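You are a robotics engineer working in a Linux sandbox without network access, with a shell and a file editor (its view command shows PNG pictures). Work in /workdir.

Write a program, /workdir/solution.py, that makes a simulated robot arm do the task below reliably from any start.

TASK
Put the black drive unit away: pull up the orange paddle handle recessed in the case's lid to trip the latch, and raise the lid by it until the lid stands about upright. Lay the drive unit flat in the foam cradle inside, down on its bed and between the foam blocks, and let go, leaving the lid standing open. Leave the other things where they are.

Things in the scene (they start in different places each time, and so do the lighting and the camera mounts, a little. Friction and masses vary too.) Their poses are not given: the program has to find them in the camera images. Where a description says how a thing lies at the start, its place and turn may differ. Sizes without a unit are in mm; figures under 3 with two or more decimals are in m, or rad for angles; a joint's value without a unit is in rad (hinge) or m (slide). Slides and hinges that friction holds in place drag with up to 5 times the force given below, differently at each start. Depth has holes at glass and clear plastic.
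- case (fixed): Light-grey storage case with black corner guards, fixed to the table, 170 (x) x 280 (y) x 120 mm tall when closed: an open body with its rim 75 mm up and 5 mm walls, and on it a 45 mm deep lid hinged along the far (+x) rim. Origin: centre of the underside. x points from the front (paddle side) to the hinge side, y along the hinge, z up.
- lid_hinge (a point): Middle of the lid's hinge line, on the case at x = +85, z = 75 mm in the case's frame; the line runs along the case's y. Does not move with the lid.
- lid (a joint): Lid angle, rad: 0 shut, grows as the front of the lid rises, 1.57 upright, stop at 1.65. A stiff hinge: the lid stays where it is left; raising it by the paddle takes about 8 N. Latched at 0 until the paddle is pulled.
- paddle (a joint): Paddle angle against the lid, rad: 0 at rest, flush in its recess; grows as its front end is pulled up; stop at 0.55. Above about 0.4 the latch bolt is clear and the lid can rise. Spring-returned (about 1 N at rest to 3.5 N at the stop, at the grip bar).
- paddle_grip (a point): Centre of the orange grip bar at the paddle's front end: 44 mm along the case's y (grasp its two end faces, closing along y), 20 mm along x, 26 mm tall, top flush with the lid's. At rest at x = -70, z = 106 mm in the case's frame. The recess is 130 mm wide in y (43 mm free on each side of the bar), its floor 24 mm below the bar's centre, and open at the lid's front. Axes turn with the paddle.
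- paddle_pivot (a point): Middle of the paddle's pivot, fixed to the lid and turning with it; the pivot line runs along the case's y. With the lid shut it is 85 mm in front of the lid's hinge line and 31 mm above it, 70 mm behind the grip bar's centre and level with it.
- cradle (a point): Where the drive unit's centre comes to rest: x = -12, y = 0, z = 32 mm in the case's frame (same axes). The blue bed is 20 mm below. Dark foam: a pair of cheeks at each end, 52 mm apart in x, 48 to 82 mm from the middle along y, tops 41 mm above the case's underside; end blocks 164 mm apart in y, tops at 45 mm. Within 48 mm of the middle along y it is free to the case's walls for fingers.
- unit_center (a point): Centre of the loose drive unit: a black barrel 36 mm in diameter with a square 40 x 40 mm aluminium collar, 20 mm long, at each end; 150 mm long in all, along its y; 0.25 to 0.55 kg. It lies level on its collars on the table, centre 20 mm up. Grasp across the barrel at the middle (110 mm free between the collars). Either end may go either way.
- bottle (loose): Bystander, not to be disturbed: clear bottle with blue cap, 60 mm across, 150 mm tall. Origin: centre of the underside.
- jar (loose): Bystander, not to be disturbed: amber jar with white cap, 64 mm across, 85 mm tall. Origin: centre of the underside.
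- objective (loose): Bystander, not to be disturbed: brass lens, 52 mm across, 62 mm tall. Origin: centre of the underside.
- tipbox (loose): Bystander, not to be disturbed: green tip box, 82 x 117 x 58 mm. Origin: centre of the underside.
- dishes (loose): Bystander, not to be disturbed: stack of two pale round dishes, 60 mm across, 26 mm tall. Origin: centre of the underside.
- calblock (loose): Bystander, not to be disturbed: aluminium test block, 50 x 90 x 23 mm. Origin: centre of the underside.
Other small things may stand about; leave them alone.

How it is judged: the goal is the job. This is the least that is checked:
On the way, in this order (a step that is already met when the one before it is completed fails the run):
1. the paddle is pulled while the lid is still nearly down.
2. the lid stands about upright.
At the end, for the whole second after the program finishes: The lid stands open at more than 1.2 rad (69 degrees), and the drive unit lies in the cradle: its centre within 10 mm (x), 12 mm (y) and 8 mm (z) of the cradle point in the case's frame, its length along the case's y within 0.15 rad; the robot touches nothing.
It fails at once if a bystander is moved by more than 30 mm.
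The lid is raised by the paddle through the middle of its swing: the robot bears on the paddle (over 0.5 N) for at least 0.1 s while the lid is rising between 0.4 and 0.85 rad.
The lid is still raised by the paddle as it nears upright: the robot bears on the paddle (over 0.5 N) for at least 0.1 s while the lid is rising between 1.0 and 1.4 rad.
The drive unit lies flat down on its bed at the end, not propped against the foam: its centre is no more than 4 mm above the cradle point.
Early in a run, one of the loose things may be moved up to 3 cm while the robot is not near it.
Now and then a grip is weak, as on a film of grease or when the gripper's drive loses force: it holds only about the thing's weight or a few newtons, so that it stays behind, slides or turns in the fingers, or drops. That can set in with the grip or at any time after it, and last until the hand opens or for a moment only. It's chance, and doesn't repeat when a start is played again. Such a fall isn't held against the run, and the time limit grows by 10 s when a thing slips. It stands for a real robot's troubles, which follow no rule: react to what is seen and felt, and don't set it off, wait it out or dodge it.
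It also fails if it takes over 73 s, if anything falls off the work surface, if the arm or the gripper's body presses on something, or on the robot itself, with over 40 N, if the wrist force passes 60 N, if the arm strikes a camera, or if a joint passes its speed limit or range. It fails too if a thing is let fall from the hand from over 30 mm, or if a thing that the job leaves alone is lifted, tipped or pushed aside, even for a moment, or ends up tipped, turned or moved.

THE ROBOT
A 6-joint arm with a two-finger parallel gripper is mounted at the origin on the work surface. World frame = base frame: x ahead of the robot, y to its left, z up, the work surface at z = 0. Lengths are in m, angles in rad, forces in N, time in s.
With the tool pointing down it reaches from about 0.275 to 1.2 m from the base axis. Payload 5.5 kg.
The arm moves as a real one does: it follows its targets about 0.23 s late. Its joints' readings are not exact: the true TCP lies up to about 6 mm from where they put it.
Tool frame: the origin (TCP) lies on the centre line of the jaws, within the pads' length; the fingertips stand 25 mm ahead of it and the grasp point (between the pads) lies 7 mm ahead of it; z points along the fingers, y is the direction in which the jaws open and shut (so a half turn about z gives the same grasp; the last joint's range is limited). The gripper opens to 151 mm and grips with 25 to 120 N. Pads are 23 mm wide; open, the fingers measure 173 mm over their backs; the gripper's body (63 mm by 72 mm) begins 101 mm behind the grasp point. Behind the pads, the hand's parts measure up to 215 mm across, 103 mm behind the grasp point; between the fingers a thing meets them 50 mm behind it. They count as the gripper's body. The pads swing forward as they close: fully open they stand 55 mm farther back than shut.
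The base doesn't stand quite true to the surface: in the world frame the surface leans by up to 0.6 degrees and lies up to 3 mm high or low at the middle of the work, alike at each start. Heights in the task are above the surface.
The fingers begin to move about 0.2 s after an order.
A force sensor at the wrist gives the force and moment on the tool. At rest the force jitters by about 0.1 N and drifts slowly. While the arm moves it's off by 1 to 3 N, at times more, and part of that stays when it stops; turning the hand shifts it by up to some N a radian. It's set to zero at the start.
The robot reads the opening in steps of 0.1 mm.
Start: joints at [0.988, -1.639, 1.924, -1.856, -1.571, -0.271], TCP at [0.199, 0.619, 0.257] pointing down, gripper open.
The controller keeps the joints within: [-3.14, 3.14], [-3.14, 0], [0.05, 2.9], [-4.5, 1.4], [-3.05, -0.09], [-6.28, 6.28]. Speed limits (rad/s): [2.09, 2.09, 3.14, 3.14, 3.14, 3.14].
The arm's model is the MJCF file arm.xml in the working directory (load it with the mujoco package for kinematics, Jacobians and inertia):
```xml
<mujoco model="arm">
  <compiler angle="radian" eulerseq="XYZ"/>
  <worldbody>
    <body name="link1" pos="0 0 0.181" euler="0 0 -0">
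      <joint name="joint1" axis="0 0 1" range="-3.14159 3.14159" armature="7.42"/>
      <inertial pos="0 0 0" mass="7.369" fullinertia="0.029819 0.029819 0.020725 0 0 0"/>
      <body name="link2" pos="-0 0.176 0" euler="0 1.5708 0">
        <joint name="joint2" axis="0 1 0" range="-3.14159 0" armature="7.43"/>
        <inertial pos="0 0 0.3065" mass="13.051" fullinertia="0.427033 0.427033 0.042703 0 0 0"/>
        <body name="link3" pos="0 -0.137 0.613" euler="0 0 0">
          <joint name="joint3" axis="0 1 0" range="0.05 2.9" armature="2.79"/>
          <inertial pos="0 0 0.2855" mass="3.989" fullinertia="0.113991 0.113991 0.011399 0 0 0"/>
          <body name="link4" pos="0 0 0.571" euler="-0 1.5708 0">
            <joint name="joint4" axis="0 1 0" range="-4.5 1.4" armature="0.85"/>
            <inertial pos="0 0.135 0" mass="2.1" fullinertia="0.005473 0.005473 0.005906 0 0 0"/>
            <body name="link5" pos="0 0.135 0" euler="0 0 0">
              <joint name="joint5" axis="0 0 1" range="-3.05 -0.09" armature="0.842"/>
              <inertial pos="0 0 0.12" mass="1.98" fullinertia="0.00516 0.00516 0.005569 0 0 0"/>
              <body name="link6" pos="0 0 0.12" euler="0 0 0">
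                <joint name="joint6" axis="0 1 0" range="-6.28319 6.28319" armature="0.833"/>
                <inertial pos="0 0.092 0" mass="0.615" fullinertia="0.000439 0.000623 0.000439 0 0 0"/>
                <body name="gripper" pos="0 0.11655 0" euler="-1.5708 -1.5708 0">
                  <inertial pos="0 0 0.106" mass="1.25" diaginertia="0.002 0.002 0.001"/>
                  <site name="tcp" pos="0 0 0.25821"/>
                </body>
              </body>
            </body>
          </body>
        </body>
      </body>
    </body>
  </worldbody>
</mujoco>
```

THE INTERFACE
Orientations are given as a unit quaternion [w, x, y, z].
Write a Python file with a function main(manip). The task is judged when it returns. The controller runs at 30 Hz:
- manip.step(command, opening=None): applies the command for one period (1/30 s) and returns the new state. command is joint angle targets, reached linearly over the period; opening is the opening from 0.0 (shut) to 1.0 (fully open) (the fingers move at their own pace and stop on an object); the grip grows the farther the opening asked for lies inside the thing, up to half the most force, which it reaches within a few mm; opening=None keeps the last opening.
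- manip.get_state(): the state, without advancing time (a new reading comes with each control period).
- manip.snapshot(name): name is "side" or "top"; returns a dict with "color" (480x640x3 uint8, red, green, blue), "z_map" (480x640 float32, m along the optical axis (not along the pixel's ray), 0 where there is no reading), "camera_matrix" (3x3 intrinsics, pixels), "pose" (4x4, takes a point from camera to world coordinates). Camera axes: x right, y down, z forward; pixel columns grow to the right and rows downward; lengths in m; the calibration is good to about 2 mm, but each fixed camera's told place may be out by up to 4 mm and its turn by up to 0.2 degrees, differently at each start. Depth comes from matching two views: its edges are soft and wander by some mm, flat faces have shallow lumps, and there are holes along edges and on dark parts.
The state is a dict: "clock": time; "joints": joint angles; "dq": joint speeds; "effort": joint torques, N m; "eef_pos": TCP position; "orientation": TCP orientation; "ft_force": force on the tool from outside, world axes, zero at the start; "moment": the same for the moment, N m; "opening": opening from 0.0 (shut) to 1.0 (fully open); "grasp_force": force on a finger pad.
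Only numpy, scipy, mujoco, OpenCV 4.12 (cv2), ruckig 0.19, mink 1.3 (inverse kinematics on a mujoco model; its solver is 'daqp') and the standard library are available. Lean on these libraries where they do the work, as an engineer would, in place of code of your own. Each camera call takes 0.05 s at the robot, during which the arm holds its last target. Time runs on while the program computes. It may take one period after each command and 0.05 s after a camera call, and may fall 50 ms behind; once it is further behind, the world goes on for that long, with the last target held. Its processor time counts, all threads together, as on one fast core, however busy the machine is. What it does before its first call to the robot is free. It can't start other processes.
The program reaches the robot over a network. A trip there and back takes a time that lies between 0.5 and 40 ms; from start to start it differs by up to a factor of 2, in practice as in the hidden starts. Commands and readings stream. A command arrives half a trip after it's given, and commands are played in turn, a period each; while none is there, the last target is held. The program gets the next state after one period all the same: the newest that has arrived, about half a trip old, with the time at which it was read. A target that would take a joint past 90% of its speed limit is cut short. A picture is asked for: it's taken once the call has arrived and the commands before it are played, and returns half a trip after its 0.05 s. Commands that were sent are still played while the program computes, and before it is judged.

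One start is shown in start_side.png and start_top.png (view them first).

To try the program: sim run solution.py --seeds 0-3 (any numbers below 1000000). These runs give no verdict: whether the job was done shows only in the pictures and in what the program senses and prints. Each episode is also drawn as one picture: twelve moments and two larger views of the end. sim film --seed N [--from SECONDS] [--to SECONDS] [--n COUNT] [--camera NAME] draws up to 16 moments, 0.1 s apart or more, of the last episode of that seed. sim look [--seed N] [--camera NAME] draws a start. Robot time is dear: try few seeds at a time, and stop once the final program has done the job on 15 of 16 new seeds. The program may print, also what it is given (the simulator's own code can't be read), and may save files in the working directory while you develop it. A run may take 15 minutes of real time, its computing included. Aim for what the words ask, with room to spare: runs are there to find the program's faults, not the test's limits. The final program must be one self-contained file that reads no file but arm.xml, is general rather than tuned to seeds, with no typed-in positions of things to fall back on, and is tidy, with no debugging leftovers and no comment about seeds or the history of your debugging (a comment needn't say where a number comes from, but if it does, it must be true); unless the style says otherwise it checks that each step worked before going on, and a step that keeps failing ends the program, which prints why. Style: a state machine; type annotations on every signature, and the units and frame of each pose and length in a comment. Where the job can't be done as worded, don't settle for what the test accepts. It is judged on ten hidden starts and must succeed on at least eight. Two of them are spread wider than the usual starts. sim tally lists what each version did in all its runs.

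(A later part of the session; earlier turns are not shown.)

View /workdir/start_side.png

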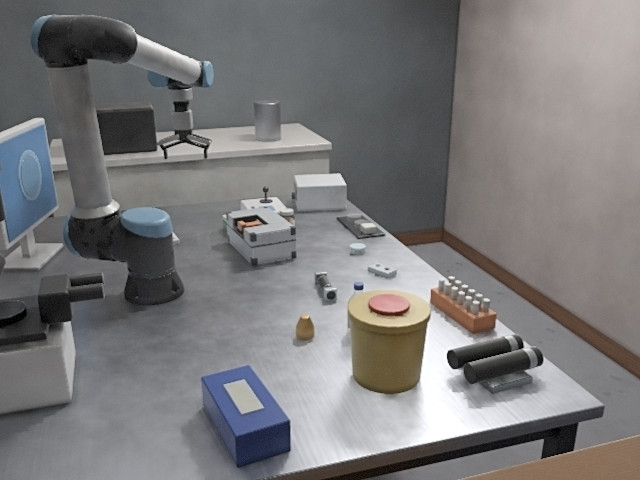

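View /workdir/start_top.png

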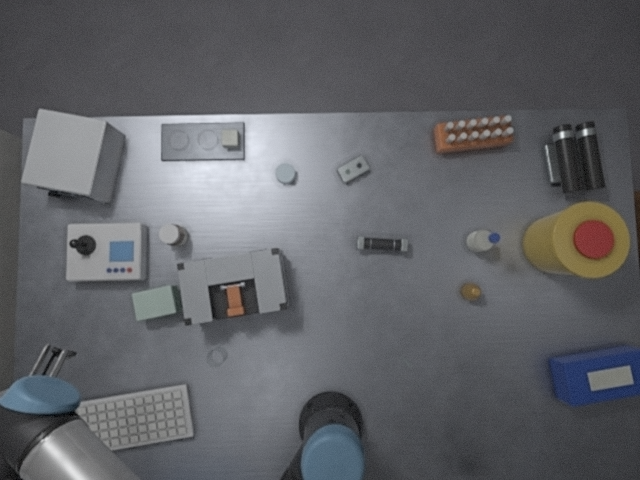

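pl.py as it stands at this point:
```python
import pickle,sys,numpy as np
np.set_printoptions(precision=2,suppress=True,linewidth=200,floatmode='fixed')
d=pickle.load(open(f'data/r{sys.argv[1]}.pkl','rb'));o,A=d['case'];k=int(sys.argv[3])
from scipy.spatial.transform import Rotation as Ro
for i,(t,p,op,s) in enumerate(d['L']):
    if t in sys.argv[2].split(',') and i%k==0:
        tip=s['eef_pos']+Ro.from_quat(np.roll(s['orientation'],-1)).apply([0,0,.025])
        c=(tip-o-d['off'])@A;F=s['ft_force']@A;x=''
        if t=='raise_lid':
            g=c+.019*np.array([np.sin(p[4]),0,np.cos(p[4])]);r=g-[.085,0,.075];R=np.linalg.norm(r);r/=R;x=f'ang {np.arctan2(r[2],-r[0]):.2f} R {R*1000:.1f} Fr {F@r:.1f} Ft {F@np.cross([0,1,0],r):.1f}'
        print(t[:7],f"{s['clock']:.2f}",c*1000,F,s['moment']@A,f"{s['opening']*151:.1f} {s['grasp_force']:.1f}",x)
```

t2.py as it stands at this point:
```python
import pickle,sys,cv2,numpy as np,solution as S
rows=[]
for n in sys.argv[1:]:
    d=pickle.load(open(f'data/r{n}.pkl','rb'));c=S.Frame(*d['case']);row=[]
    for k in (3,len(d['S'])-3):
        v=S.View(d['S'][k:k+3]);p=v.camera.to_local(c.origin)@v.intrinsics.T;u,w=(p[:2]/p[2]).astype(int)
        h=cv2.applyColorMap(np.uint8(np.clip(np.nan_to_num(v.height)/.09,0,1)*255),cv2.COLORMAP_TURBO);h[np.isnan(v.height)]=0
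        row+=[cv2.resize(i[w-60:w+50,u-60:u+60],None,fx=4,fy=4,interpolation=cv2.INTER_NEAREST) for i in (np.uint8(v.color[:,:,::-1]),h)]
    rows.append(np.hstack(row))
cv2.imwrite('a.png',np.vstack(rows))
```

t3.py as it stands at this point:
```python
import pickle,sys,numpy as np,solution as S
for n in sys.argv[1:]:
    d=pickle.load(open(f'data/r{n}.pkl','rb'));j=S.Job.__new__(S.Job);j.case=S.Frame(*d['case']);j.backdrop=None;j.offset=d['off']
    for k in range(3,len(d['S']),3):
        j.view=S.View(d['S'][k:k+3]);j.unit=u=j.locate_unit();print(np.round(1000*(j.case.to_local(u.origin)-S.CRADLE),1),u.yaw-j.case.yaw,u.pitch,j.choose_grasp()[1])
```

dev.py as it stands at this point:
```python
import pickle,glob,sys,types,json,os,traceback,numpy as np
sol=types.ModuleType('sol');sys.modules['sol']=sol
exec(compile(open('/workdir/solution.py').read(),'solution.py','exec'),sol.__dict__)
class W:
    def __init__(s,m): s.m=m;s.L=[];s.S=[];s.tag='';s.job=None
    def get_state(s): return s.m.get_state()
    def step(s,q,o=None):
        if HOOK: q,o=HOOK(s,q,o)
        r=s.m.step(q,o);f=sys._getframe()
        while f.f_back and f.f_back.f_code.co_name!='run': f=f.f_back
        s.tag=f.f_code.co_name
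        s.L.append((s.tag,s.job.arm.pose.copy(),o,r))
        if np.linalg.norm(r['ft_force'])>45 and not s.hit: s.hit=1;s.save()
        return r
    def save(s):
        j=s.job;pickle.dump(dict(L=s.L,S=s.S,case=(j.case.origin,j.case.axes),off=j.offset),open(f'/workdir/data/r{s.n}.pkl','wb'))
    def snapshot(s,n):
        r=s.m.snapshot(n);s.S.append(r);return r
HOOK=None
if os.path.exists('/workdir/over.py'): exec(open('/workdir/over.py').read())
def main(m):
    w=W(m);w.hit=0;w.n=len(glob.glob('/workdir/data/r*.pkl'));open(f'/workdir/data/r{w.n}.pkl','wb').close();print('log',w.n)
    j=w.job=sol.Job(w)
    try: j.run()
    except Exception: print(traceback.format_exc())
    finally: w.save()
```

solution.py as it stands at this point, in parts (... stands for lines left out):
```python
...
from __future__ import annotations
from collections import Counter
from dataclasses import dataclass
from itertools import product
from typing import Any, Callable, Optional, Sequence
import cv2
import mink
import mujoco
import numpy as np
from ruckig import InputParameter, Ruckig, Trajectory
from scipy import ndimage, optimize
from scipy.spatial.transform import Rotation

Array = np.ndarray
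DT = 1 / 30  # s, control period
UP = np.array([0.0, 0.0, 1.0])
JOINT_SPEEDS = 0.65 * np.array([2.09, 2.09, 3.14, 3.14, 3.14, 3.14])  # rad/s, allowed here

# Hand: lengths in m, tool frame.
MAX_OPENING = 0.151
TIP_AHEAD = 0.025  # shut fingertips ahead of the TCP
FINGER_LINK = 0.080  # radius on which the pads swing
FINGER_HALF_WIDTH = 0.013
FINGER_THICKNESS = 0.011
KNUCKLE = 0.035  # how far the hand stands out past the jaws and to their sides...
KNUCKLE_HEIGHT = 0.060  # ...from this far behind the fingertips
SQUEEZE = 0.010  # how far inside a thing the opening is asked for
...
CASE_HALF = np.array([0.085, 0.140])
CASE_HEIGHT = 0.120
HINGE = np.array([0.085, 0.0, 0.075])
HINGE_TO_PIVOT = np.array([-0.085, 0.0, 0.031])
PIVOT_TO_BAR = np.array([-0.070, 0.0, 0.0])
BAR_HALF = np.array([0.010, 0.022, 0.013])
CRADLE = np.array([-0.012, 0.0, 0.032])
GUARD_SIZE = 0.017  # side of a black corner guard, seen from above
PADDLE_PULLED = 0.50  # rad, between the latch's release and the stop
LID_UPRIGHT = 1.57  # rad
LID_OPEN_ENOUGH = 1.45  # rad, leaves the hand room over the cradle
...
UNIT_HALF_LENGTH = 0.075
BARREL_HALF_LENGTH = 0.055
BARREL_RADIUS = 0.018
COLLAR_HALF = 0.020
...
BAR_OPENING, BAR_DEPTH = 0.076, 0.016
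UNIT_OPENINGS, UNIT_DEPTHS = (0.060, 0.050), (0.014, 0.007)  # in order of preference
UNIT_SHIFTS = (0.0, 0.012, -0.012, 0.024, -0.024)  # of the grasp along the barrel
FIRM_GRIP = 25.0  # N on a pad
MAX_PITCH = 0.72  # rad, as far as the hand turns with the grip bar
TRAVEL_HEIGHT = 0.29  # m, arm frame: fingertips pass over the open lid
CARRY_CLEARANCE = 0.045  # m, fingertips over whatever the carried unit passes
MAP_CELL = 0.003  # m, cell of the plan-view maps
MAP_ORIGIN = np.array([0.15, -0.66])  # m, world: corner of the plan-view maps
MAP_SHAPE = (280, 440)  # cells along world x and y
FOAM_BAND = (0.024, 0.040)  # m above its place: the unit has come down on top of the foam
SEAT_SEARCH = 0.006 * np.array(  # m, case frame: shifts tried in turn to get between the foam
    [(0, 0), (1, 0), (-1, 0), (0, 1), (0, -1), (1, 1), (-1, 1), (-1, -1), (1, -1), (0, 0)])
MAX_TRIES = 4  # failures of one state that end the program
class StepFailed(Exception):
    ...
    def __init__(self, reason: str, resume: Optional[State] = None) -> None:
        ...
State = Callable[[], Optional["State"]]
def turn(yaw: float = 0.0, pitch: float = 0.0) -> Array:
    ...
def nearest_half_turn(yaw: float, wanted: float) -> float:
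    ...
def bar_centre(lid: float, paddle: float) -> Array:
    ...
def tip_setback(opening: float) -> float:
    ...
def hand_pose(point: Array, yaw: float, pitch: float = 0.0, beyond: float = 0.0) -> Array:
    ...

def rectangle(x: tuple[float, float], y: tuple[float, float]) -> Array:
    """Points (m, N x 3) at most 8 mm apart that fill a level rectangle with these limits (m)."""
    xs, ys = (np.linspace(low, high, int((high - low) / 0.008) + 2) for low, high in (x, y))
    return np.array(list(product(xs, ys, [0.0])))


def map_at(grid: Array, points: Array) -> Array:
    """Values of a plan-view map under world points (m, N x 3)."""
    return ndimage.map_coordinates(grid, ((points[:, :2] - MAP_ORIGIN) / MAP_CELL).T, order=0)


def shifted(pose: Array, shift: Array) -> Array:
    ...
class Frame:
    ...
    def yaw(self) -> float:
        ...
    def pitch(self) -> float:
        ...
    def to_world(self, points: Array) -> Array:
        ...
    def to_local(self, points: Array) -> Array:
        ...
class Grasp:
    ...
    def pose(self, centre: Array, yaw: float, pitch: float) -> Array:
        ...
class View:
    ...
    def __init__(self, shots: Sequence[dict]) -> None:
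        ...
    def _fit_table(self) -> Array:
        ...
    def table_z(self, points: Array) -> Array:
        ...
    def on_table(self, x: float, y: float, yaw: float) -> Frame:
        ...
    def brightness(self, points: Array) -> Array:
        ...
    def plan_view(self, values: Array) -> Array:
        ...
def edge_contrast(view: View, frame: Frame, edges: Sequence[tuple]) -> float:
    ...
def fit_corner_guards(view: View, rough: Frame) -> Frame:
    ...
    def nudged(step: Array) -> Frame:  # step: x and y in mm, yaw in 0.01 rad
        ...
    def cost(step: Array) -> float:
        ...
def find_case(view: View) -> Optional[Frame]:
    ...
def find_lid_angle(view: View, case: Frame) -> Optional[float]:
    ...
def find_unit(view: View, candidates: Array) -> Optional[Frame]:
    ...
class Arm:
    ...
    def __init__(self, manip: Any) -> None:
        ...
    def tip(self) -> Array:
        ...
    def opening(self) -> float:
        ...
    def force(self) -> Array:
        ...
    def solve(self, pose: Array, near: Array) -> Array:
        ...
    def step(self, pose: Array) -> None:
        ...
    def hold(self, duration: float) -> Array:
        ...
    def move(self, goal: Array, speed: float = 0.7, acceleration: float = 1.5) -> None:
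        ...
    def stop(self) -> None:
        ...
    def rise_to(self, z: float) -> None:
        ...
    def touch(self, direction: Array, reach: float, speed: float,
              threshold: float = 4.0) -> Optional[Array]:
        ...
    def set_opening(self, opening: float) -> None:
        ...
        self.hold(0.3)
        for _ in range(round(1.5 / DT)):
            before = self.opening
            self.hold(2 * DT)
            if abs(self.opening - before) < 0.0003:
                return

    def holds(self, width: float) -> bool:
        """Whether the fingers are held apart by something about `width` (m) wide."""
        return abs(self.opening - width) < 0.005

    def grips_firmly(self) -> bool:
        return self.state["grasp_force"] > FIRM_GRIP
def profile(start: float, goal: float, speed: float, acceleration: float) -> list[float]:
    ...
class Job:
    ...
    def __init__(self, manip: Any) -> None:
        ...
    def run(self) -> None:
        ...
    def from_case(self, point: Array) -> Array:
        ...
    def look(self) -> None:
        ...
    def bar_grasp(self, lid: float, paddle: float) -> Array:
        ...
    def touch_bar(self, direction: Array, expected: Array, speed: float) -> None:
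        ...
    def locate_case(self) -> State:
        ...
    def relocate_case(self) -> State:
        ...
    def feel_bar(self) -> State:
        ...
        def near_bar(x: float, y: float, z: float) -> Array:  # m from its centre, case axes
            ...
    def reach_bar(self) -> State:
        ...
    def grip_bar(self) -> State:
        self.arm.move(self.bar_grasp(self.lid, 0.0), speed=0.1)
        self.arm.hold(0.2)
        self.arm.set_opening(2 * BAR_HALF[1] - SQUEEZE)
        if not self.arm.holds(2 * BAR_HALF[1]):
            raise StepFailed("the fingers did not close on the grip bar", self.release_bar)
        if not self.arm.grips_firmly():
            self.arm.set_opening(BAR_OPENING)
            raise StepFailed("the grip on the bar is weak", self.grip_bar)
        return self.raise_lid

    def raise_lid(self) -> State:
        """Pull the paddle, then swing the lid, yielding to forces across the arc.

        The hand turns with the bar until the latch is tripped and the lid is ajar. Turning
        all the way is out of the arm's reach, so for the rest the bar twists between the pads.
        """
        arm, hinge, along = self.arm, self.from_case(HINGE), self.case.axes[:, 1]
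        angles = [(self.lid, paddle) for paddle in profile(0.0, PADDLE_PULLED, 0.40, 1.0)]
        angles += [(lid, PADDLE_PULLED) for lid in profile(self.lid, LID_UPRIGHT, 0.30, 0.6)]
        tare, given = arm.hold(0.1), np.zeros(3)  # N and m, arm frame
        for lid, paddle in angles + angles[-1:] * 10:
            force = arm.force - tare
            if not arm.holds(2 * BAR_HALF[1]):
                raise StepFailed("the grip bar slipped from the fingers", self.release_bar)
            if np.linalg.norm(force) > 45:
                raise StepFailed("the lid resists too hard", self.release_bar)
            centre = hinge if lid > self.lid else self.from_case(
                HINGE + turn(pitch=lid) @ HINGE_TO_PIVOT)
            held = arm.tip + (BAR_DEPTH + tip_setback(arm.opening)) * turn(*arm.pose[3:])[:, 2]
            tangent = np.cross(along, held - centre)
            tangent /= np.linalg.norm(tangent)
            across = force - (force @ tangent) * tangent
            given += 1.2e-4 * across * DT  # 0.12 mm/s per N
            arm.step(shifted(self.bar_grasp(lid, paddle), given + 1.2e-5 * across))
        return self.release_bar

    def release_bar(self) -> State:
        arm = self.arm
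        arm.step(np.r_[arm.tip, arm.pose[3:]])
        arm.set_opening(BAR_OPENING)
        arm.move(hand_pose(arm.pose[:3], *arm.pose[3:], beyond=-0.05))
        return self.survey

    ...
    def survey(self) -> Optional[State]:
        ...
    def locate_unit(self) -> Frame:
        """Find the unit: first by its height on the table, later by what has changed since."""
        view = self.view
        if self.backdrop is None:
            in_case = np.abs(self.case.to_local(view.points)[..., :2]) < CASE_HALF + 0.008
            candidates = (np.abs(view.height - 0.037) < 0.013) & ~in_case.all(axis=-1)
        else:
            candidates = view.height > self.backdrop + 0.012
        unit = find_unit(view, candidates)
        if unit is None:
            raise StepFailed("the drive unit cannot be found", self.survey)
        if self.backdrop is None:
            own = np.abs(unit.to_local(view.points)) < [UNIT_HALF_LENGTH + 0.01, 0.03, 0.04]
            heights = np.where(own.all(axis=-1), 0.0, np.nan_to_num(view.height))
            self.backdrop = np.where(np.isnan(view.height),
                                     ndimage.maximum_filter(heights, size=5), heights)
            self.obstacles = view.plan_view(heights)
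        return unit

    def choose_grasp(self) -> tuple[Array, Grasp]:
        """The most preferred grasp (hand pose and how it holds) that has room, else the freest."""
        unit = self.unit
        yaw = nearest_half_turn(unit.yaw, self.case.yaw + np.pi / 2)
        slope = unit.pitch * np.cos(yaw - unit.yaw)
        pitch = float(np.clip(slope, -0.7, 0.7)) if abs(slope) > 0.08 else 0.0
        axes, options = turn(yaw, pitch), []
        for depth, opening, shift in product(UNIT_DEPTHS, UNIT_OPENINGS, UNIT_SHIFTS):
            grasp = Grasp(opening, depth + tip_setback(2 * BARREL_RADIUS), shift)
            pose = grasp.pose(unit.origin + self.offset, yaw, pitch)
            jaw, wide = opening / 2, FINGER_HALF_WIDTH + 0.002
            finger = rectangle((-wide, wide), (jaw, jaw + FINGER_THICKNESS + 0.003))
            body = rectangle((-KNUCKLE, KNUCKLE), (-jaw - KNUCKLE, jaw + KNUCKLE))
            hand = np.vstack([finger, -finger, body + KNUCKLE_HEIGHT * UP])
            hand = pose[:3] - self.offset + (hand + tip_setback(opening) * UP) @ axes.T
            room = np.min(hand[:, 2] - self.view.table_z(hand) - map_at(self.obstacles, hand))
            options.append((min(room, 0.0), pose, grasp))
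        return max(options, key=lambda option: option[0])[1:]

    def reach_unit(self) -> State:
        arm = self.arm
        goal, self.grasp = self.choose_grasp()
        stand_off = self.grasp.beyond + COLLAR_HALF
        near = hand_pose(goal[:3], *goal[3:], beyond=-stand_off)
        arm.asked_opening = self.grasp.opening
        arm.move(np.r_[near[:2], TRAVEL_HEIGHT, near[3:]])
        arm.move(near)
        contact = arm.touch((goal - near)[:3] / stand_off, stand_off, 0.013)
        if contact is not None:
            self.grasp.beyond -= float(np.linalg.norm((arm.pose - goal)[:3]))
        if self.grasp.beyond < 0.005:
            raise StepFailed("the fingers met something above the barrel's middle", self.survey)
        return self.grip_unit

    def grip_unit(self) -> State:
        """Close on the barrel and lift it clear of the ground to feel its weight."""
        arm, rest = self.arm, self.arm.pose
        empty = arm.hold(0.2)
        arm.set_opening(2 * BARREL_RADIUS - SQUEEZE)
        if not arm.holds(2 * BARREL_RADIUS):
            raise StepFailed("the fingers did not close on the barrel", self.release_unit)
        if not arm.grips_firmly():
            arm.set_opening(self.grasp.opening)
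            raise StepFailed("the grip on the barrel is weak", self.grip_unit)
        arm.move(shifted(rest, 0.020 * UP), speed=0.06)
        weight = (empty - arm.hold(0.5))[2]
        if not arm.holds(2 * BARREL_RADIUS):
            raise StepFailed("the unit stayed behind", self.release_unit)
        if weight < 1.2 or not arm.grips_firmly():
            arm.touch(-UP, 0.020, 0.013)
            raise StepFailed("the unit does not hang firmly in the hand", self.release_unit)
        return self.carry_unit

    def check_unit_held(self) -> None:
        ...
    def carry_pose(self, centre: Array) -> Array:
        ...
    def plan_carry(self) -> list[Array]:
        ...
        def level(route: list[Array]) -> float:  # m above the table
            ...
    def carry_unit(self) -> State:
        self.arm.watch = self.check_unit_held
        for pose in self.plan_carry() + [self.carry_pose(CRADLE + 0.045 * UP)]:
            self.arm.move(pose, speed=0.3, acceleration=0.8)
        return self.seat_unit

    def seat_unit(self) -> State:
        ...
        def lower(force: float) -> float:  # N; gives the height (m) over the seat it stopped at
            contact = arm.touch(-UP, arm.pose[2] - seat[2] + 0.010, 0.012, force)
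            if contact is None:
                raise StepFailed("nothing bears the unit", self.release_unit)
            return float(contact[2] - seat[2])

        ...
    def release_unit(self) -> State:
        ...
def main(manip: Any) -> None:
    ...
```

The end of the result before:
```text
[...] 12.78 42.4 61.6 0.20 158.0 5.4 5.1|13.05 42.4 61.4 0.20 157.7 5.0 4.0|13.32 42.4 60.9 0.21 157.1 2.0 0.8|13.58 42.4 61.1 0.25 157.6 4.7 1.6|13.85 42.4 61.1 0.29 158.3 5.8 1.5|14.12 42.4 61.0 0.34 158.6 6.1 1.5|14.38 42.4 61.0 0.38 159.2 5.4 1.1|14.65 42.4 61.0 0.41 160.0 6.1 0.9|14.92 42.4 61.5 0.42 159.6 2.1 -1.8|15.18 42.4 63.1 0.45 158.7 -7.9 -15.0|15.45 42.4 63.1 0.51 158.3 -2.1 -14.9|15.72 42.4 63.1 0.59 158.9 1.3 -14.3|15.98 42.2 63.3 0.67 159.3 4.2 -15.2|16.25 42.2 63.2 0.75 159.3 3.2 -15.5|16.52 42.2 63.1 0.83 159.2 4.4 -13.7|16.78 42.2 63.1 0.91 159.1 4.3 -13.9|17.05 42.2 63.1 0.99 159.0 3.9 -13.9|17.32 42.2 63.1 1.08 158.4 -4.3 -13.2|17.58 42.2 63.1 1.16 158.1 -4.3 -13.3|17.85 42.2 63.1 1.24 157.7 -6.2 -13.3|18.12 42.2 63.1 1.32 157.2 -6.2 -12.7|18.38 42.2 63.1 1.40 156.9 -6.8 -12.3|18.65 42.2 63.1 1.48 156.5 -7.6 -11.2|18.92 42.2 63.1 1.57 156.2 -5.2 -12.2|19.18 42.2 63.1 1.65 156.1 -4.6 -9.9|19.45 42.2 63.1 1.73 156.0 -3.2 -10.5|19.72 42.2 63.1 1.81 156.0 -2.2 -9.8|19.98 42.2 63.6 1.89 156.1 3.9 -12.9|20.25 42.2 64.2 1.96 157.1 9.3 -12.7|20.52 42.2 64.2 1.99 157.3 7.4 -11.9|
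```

```bash
cd /workdir; cat > pk.py <<'E'
import pickle,sys,numpy as np
np.set_printoptions(precision=1,suppress=True,linewidth=200)
for n in sys.argv[1:]:
    d=pickle.load(open(f'data/r{n}.pkl','rb'));F=np.array([np.linalg.norm(l[3]['ft_force']) for l in d['L']]);o=[]
    for i in range(len(F)):
        if F[i]>15 and F[i]==F[max(0,i-20):i+20].max() and (d['L'][i][0]!='raise_lid' or F[i]>22): o.append(f"{d['L'][i][0]}@{d['L'][i][3]['clock']:.1f}:{F[i]:.0f}")
    print(n,*o)
E
python pk.py 1 2 3 4 5 6 7; sim tally | tail -3; python pl.py 7 reach_unit,grip_unit 1 | awk '$2>59.8 && $2<61.6'; python t2.py 7
```

```text
1 feel_bar@7.2:18 grip_unit@30.0:36 seat_unit@39.9:30
2 feel_bar@8.4:16 grip_unit@31.6:37 seat_unit@40.7:23
3 feel_bar@8.2:18 grip_unit@30.9:33 seat_unit@40.5:25
4 feel_bar@5.0:15 feel_bar@7.0:22 grip_bar@9.8:17 seat_unit@39.2:27
5 feel_bar@6.8:16 feel_bar@9.2:21 grip_bar@12.1:15 release_unit@34.1:15 seat_unit@54.9:29
6 feel_bar@8.1:21 grip_bar@11.5:27 grip_unit@40.7:20 seat_unit@47.8:42 seat_unit@48.9:48 seat_unit@52.6:22
7 feel_bar@8.3:17 grip_bar@11.7:18 grip_unit@32.4:33 grip_unit@45.8:31 grip_unit@61.2:77
version 3, dev.py: 1 runs, on seeds 0; peak wrist force 62 N, highest fall 0 mm, largest shift of a thing to be left alone 0 mm
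version 4, dev.py: 8 runs, on seeds 0-7; peak wrist force 51 N, highest fall 64 mm, largest shift of a thing to be left alone 0 mm
The program as it stands hasn't run.
reach_u 59.83 [-25.10  44.10  46.06] [-0.25 -0.18  0.11] [-0.71 -0.06 -0.01] 60.0 0.0 
reach_u 59.87 [-25.10  44.19  45.65] [-0.37 -0.02  0.50] [-0.70 -0.07  0.01] 60.0 0.0 
reach_u 59.90 [-25.11  44.29  45.22] [-0.15  0.03  0.41] [-0.70 -0.05  0.01] 60.0 0.0 
reach_u 59.93 [-25.12  44.39  44.80] [-0.17 -0.11  0.34] [-0.69 -0.06 -0.01] 60.0 0.0 
reach_u 59.97 [-25.13  44.50  44.37] [-0.09  0.01 -0.01] [-0.69 -0.07  0.01] 60.0 0.0 
reach_u 60.00 [-25.14  44.59  43.96] [-0.28  0.23 -0.05] [-0.71 -0.07 -0.00] 60.0 0.0 
reach_u 60.03 [-25.15  44.69  43.53] [ 0.07 -0.15 -0.08] [-0.71 -0.07  0.01] 60.0 0.0 
reach_u 60.07 [-25.16  44.78  43.11] [ 0.08 -0.27 -0.20] [-0.69 -0.05  0.00] 60.0 0.0 
reach_u 60.10 [-25.16  44.88  42.69] [-0.09 -0.09  0.34] [-0.69 -0.06  0.01] 60.0 0.0 
reach_u 60.13 [-25.17  44.98  42.27] [-0.14 -0.34  0.35] [-0.69 -0.06  0.02] 60.0 0.0 
reach_u 60.17 [-25.19  45.08  41.85] [-0.00 -0.54  0.46] [-0.70 -0.06 -0.01] 60.0 0.0 
reach_u 60.20 [-25.19  45.18  41.42] [-0.09 -0.08  0.27] [-0.70 -0.05  0.01] 60.0 0.0 
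reach_u 60.23 [-25.20  45.27  41.00] [-0.19 -0.01 -0.15] [-0.70 -0.06  0.01] 60.0 0.0 
reach_u 60.27 [-25.21  45.38  40.58] [ 0.02  0.00 -0.18] [-0.70 -0.07  0.01] 60.0 0.0 
reach_u 60.30 [-25.22  45.48  40.16] [-0.35 -0.10 -0.01] [-0.69 -0.06  0.01] 60.0 0.0 
reach_u 60.33 [-25.23  45.57  39.74] [-0.13  0.13  0.29] [-0.70 -0.06 -0.01] 60.0 0.0 
reach_u 60.37 [-25.24  45.67  39.31] [-0.34  0.21 -0.03] [-0.69 -0.06  0.00] 60.0 0.0 
reach_u 60.40 [-25.25  45.77  38.89] [-0.38  0.15  0.20] [-0.68 -0.05 -0.01] 60.0 0.0 
reach_u 60.43 [-25.25  45.86  38.47] [-0.39  0.23  0.32] [-0.69 -0.06  0.00] 60.0 0.0 
reach_u 60.47 [-25.27  45.96  38.05] [-0.11  0.25 -0.01] [-0.70 -0.06 -0.01] 60.0 0.0 
reach_u 60.50 [-25.28  46.06  37.68] [-0.06 -0.00 -0.21] [-0.70 -0.07 -0.00] 60.0 0.0 
reach_u 60.53 [-25.30  46.14  37.35] [ 0.18  0.03 -0.16] [-0.70 -0.05  0.00] 60.0 0.0 
reach_u 60.57 [-25.30  46.20  37.07] [ 0.22 -0.14 -0.54] [-0.70 -0.06 -0.00] 60.0 0.0 
reach_u 60.60 [-25.31  46.25  36.85] [-0.21 -0.19 -0.38] [-0.70 -0.06  0.00] 60.0 0.0 
grip_un 60.63 [-25.32  46.30  36.66] [-0.17 -0.17 -0.14] [-0.69 -0.06  0.01] 60.0 0.0 
grip_un 60.67 [-25.32  46.33  36.53] [-0.29 -0.03 -0.13] [-0.69 -0.06  0.01] 60.0 0.0 
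grip_un 60.70 [-25.32  46.35  36.42] [-0.23  0.01 -0.18] [-0.71 -0.06  0.01] 60.0 0.0 
grip_un 60.73 [-25.31  46.37  36.34] [-0.24 -0.08 -0.02] [-0.70 -0.04  0.02] 60.0 0.0 
grip_un 60.77 [-25.31  46.38  36.27] [-0.11  0.03  0.00] [-0.70 -0.06 -0.01] 60.0 0.0 
grip_un 60.80 [-25.31  46.40  36.22] [-0.03 -0.18 -0.12] [-0.70 -0.06 -0.00] 60.0 0.0 
grip_un 60.83 [-25.31  46.41  36.18] [ 0.01 -0.22 -0.11] [-0.69 -0.05 -0.01] 60.0 0.0 
grip_un 60.87 [-25.31  46.41  36.15] [-0.05 -0.11 -0.21] [-0.70 -0.07 -0.00] 60.0 0.0 
grip_un 60.90 [-25.30  46.41  36.14] [-0.00 -0.09 -0.16] [-0.69 -0.05  0.00] 60.0 0.0 
grip_un 60.93 [-25.31  46.42  36.12] [-0.03 -0.13 -0.05] [-0.70 -0.07 -0.00] 60.0 0.0 
grip_un 60.97 [-25.31  46.43  36.10] [-0.03 -0.19 -0.04] [-0.69 -0.07  0.01] 60.0 0.0 
grip_un 61.00 [-25.31  46.42  36.09] [-0.12 -0.10 -0.12] [-0.69 -0.05  0.01] 60.0 0.0 
grip_un 61.03 [-25.30  46.42  36.08] [-0.13 -0.16 -0.07] [-0.71 -0.07  0.00] 59.4 0.0 
grip_un 61.07 [-25.30  46.42  36.08] [-0.07 -0.19 -0.28] [-0.70 -0.07 -0.01] 54.9 0.0 
grip_un 61.10 [-25.35  46.40  36.07] [-9.52 -2.72  8.86] [-0.89  3.56  0.89] 49.7 5.1 
grip_un 61.13 [-25.82  46.11  36.12] [-23.74  -6.70  33.18] [-0.10 10.01  2.38] 44.7 16.8 
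grip_un 61.17 [-26.37  45.71  36.39] [-44.54  -7.87  62.35] [ 2.05 18.44  4.45] 39.8 34.7 
grip_un 61.20 [-24.75  45.50  37.25] [-26.38  -4.69  52.01] [ 2.29 10.73  2.32] 34.3 46.0 
grip_un 61.23 [-24.71  45.41  37.49] [-16.58  -2.62  38.79] [1.91 7.16 1.63] 33.3 66.9 
grip_un 61.27 [-24.66  45.41  37.53] [-16.69  -2.87  39.51] [1.89 7.27 1.65] 33.3 67.5 
grip_un 61.30 [-24.66  45.40  37.52] [-16.52  -2.92  39.42] [1.85 7.25 1.65] 33.3 67.7 
grip_un 61.33 [-24.66  45.41  37.52] [-16.51  -2.93  39.29] [1.86 7.23 1.64] 33.3 67.7 
grip_un 61.37 [-24.65  45.40  37.53] [-16.52  -2.95  39.30] [1.86 7.23 1.65] 33.3 67.7 
grip_un 61.40 [-24.65  45.39  37.53] [-16.42  -3.00  39.11] [1.81 7.18 1.63] 33.3 67.6 
grip_un 61.43 [-24.66  45.40  37.55] [-15.84  -3.08  37.55] [1.61 6.92 1.57] 33.3 67.2 
grip_un 61.47 [-24.69  45.42  37.62] [-13.66  -3.74  32.22] [0.92 6.04 1.42] 33.3 66.1 
grip_un 61.50 [-24.78  45.47  37.78] [-10.21  -4.38  21.84] [-0.28  4.44  1.07] 33.2 65.2 
grip_un 61.53 [-24.88  45.51  38.05] [-5.59 -5.49  9.34] [-1.84  2.43  0.68] 33.2 64.2 
grip_un 61.57 [-25.03  45.60  38.50] [-1.04 -5.48 -1.06] [-2.74  0.51  0.27] 33.0 62.3
```

View /workdir/pics/film_22_7.png

```bash
cd /workdir; cat > t4.py <<'E'
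import pickle,sys,cv2,numpy as np,solution as S
tiles=[]
for n in sys.argv[1:]:
    d=pickle.load(open(f'data/r{n}.pkl','rb'));j=S.Job.__new__(S.Job);j.case=S.Frame(*d['case']);j.backdrop=None;j.offset=d['off']
    for k in range(3,len(d['S']),3):
        v=j.view=S.View(d['S'][k:k+3])
        if (S.find_lid_angle(v,j.case) or 0)<1.45: continue
        try: u=j.locate_unit()
        except S.StepFailed: u=j.case
        def px(p): p=v.camera.to_local(p)@v.intrinsics.T;return p[...,:2]/p[...,2:]
        c=px(u.origin).astype(int)-40
        h=cv2.applyColorMap(np.uint8(np.clip(np.nan_to_num(v.height)/.11,0,1)*255),cv2.COLORMAP_TURBO);h[np.isnan(v.height)]=0
        t=[]
        for i in (np.uint8(v.color[:,:,::-1]),h):
            i=cv2.resize(i[c[1]:c[1]+80,c[0]:c[0]+80],None,fx=4,fy=4,interpolation=cv2.INTER_CUBIC)
            q=(px(u.to_world(np.array([[-.075,-.02,.02],[.075,-.02,.02],[.075,.02,.02],[-.075,.02,.02]])))-c+.5)*4-.5
            cv2.polylines(i,[np.int32(q.round())],True,(255,0,255));t.append(i)
        tiles.append(np.hstack(t))
while len(tiles)%3: tiles.append(tiles[0]*0)
cv2.imwrite('a.png',np.vstack([np.hstack(tiles[i:i+3]) for i in range(0,len(tiles),3)]))
E
python t4.py 7 6
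```

View /workdir/a.png

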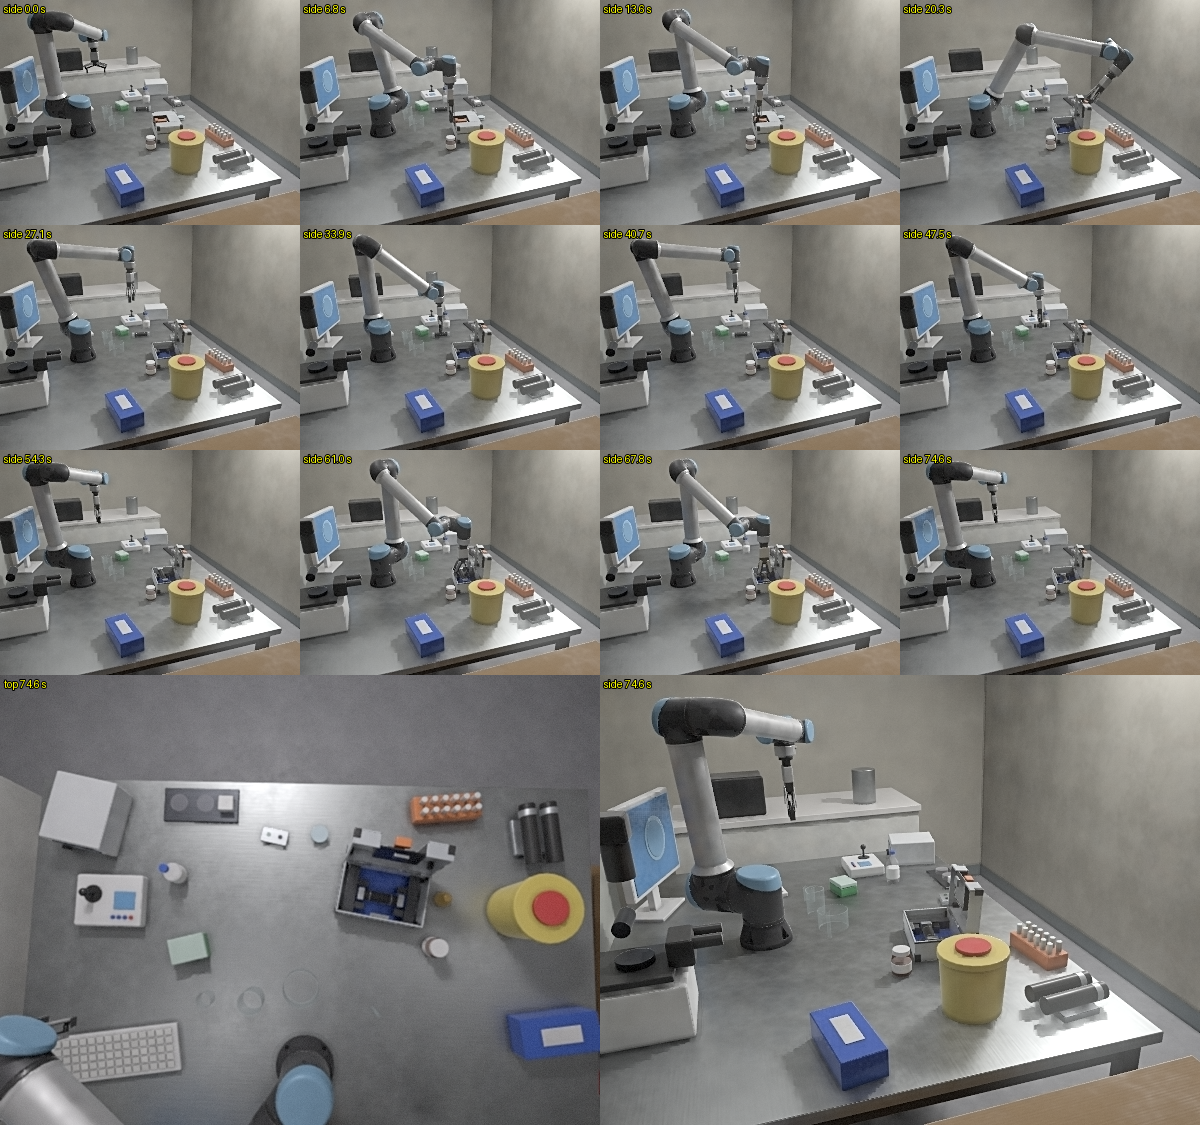

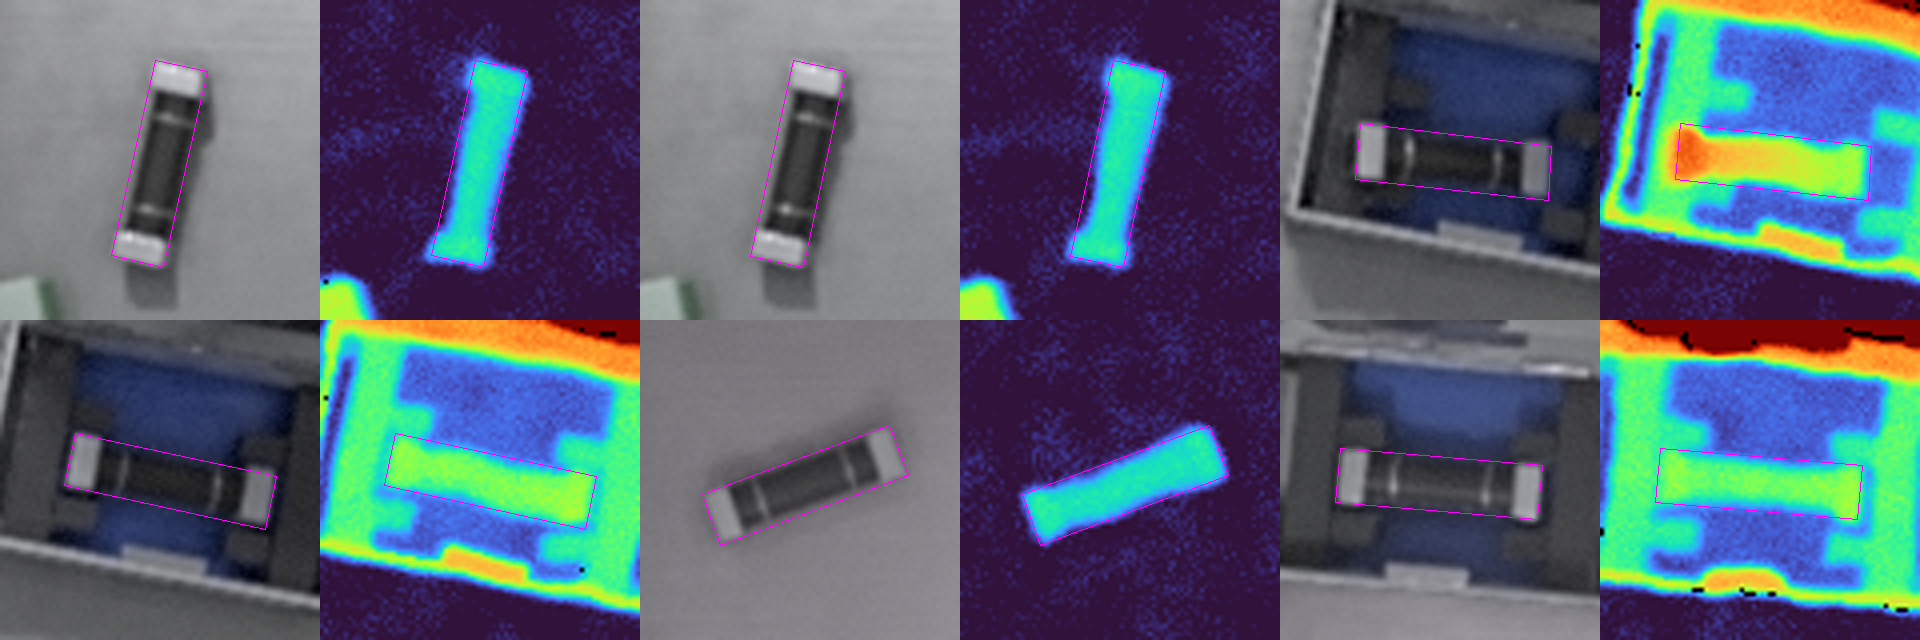

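```bash
cd /workdir; python - <<'E'
s=open('solution.py').read()
s=s.replace('''    def holds(self''','''    def close_on(self, width: float) -> None:
        """Close gently on a thing `width` (m) wide, letting it push the hand into line."""
        tare, firm = self.hold(0.2), width - SQUEEZE
        settled = 0.0  # s since the fingers were given their last order
        for _ in range(round(3.5 / DT)):
            force = self.force - tare
            if np.linalg.norm(force) < 10:
                self.asked_opening = max(self.asked_opening - 0.028 * DT, firm)
            self.step(shifted(self.pose, YIELD_RATE * force * DT))
            settled += DT if self.asked_opening == firm else 0.0
            if settled > 0.3:
                return

    def holds(self''')
s=s.replace("self.arm.hold(0.2)\n        self.arm.set_opening(2 * BAR_HALF[1] - SQUEEZE)","self.arm.close_on(2 * BAR_HALF[1])")
s=s.replace("        self.arm.move(self.bar_grasp(self.lid, 0.0), speed=0.1)\n        self.arm.close_on","        self.arm.move(self.bar_grasp(self.lid, 0.0), speed=0.1)\n        self.arm.asked_opening = 2 * BAR_HALF[1] + 0.016\n        self.arm.close_on")
s=s.replace('''        arm, rest = self.arm, self.arm.pose
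        empty = arm.hold(0.2)
        arm.set_opening(2 * BARREL_RADIUS - SQUEEZE)
''','''        arm = self.arm
        empty = arm.hold(0.1)
        arm.close_on(2 * BARREL_RADIUS)
''').replace("arm.move(shifted(rest, 0.020 * UP)","arm.move(shifted(arm.pose, 0.020 * UP)")
s=s.replace('''given += 1.2e-4 * across * DT  # 0.12 mm/s per N
            arm.step(shifted(self.bar_grasp(lid, paddle), given + 1.2e-5 * across))''','''given += YIELD_RATE * across * DT
            lead = YIELD_RATE * across * 0.1  # makes up for 0.1 s of the arm's lag
            arm.step(shifted(self.bar_grasp(lid, paddle), given + lead))''')
s=s.replace("tare, given = arm.hold(0.1), np.zeros(3)  # N and m, arm frame","tare = arm.hold(0.1)\n        given = (arm.pose - self.bar_grasp(self.lid, 0.0))[:3]  # m, arm frame: yielded so far")
s=s.replace("\n# Hand: lengths","YIELD_RATE = 1.2e-4  # m/s per N, when the hand gives way to a force\n\n# Hand: lengths")
s=s.replace("LID_UPRIGHT, 0.30, 0.6","LID_UPRIGHT, 0.34, 0.6")
s=s.replace("0.65 * np.array","0.7 * np.array")
s=s.replace("+ 0.010, 0.012, force)","+ 0.010, 0.009, force)").replace("CRADLE + 0.045 * UP","CRADLE + 0.041 * UP")
s=s.replace("stand_off, 0.013)","stand_off, 0.012)").replace("0.020, 0.013)","0.020, 0.012)")
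s=s.replace("stand_off = self.grasp.beyond + COLLAR_HALF","stand_off = self.grasp.beyond + BARREL_RADIUS")
a=s.index('            jaw, wide = opening');b=s.index('            options.append')
s=s[:a]+'''            hand = np.vstack([hand_outline(opening), hand_outline(2 * BARREL_RADIUS)])
            hand = pose[:3] - self.offset + hand @ axes.T
            room = np.min(hand[:, 2] - self.view.table_z(hand) - map_at(self.obstacles, hand))
'''+s[b:]
s=s.replace('''def map_at(''','''def hand_outline(opening: float) -> Array:
    """Undersides of fingers and knuckles at an opening (m), with a margin round the fingers.

    Points in m from the shut fingertips: x and y as the hand's, z back along the fingers.
    """
    jaw, wide = opening / 2, FINGER_HALF_WIDTH + 0.004
    finger = rectangle((-wide, wide), (jaw, jaw + FINGER_THICKNESS + 0.004))
    knuckles = rectangle((-KNUCKLE, KNUCKLE), (-jaw - KNUCKLE, jaw + KNUCKLE))
    return np.vstack([finger, -finger, knuckles + KNUCKLE_HEIGHT * UP]) + tip_setback(opening) * UP


def map_at(''')
s=s.replace("self.obstacles = view.plan_view(heights)","self.obstacles = view.plan_view(ndimage.median_filter(heights, size=3) - 0.003)")
open('solution.py','w').write(s)
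E
python t3.py 0 1 2 3 4 5 7
r(){ echo "$2" > mode.json; sim run dev.py --seeds $1-$1 | grep -v -E "^1 run|printed|locate_case|release|drawn"; }
r 8 '{"open":[["raise_lid",5.0,0.8,52],["carry_unit",1.9,0.5,44]]}'; r 9 '{"open":[["carry_unit",2.2,0.5,44]]}'; r 10 '{"open":[["raise_lid",0.8,0.8,52]],"bias":[0,-0.011,0]}'; python pk.py 8 9 10; python t4.py 8 9 10
```

View /workdir/a.png

```text
[ 110.9 -355.3  -13.5] 1.1318713098092181 -0.016065630035381268 Grasp(opening=0.06, beyond=0.016051298920379695, shift=0.0)
[-1.3  2.6 -1. ] 1.5484857694568055 -0.006447484243977965 Grasp(opening=0.06, beyond=0.016051298920379695, shift=0.0)
[ 217.9 -343.1  -12.3] 2.767354272549634 0.0019123079908712308 Grasp(opening=0.06, beyond=0.016051298920379695, shift=0.0)
[-0.5  1.8 -1. ] 1.5850870965207045 -0.010969636851617271 Grasp(opening=0.06, beyond=0.016051298920379695, shift=0.0)
[ 50.9 352.1 -12.9] 2.2689136362139837 -0.01137726361907875 Grasp(opening=0.06, beyond=0.016051298920379695, shift=0.0)
[-2.5 -0.8 -0.7] 1.6051499806349474 -0.02343392828666256 Grasp(opening=0.06, beyond=0.016051298920379695, shift=0.0)
[141.1 337.6 -13.1] -0.3175893355225025 -0.004692835337735276 Grasp(opening=0.06, beyond=0.016051298920379695, shift=0.0)
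[-1.8 -2.1 -0.8] 1.610956304550316 0.00011497774095293241 Grasp(opening=0.06, beyond=0.016051298920379695, shift=0.0)
[ 208.8 -261.8  -13.2] 0.29014601679944046 -0.0170958101196009 Grasp(opening=0.06, beyond=0.016051298920379695, shift=0.0)
[-1.6 -0.4 -0.8] 1.5671221049831119 -0.010023706921776995 Grasp(opening=0.06, beyond=0.016051298920379695, shift=0.0)
[-55.2 483.6 -12.9] 2.75280194088076 0.01550138936750905 Grasp(opening=0.06, beyond=0.016051298920379695, shift=0.0)
[-55.9 482.  -12.8] 2.7465146705631267 0.008878820739109332 Grasp(opening=0.06, beyond=0.016051298920379695, shift=0.0)
[-1.3 -0.5 -1.7] 1.5814970943194415 -0.016463257479695584 Grasp(opening=0.06, beyond=0.016051298920379695, shift=0.0)
[-121.1  478.3  -12.7] 3.1250301864806933 0.006923355360136743 Grasp(opening=0.06, beyond=0.016051298920379695, shift=0.0)
[-121.2  479.2  -12.3] 3.1303550577553763 0.010946569293869465 Grasp(opening=0.06, beyond=0.016051298920379695, shift=0.0)
[-11.8  31.2  17. ] 1.6708597546833945 -0.226215371818002 Grasp(opening=0.06, beyond=0.016051298920379695, shift=0.024)
[-1.   2.   0.4] 1.5429458803498057 0.02898534704551432 Grasp(opening=0.06, beyond=0.016051298920379695, shift=-0.012)
seed 8: ran (72.03 s, 0.54 s of it while the program computed)
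  peaks (forces smoothed over 0.04 s; joint_speed as a share of its limit): {'wrist_N': 19.68, 'joint_speed': 0.69}
    log 8
      0.0 s  feel_bar
             arm minus camera: [-1.6 -0.1 -5.9] mm
     11.0 s  grip_bar
     12.7 s  raise_lid
             raise_lid failed: the grip bar slipped from the fingers
     19.0 s  survey
             lid at 1.14 rad
     21.0 s  reach_bar
     24.0 s  grip_bar
     25.6 s  raise_lid
     30.9 s  survey
             lid at 1.67 rad
             unit [  95.1 -254.   -12.8] mm and 0.62 rad from its place
     32.9 s  reach_unit
     40.2 s  grip_unit
     43.0 s  carry_unit
             carry_unit failed: the unit slipped from the fingers
     45.9 s  survey
             lid at 1.66 rad
             unit [  15.7 -220.   -12.8] mm and 0.32 rad from its place
     48.7 s  reach_unit
     55.7 s  grip_unit
     58.5 s  carry_unit
     61.3 s  seat_unit
             borne -0.3 mm over its place
     67.5 s  survey
             lid at 1.67 rad
             unit [ 0.6  2.3 -2.4] mm and 0.04 rad from its place
    Done: the unit lies in the cradle and the lid stands open.
seed 9: ran (67.09 s, 0.55 s of it while the program computed)
  peaks (forces smoothed over 0.04 s; joint_speed as a share of its limit): {'wrist_N': 17.94, 'joint_speed': 0.69}
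    log 9
      0.0 s  feel_bar
             arm minus camera: [-6.5 -1.6 -5.3] mm
     11.8 s  grip_bar
     13.6 s  raise_lid
     22.2 s  survey
             lid at 1.66 rad
             unit [254.7 270.8 -13. ] mm and 0.28 rad from its place
     24.7 s  reach_unit
     31.4 s  grip_unit
             grip_unit failed: the grip on the barrel is weak
     33.8 s  grip_unit
     36.6 s  carry_unit
             carry_unit failed: the unit slipped from the fingers
     39.8 s  survey
             lid at 1.66 rad
             unit [-19.8 230.2 -12.7] mm and 0.02 rad from its place
     42.9 s  reach_unit
     49.9 s  grip_unit
     52.7 s  carry_unit
     55.6 s  seat_unit
             borne -0.4 mm over its place
     61.7 s  survey
             lid at 1.65 rad
             unit [ 1.6  0.2 -0.5] mm and 0.03 rad from its place
    Done: the unit lies in the cradle and the lid stands open.
seed 10: ran (61.25 s, 0.4 s of it while the program computed)
  peaks (forces smoothed over 0.04 s; joint_speed as a share of its limit): {'wrist_N': 20.13, 'joint_speed': 0.69}
    log 10
      0.0 s  feel_bar
             arm minus camera: [-1.8 -1.2 -1.6] mm
     10.4 s  grip_bar
     12.1 s  raise_lid
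             raise_lid failed: the grip bar slipped from the fingers
     14.2 s  survey
             lid at 0.00 rad
     16.4 s  reach_bar
     19.7 s  grip_bar
     21.3 s  raise_lid
     29.9 s  survey
             lid at 1.64 rad
             unit [ 148.8 -347.1  -12.6] mm and 1.53 rad from its place
     32.2 s  reach_unit
     39.9 s  grip_unit
     42.8 s  carry_unit
     46.9 s  seat_unit
             borne -0.6 mm over its place
     56.8 s  survey
             lid at 1.64 rad
             unit [ 1.2 -3.  -1.6] mm and 0.02 rad from its place
    Done: the unit lies in the cradle and the lid stands open.
8 feel_bar@7.8:20 grip_bar@11.0:21 seat_unit@66.8:19
9 feel_bar@8.7:19 grip_bar@11.9:21 seat_unit@61.1:15
10 feel_bar@7.3:18 grip_bar@10.4:22 grip_unit@41.4:16 seat_unit@56.2:18
```

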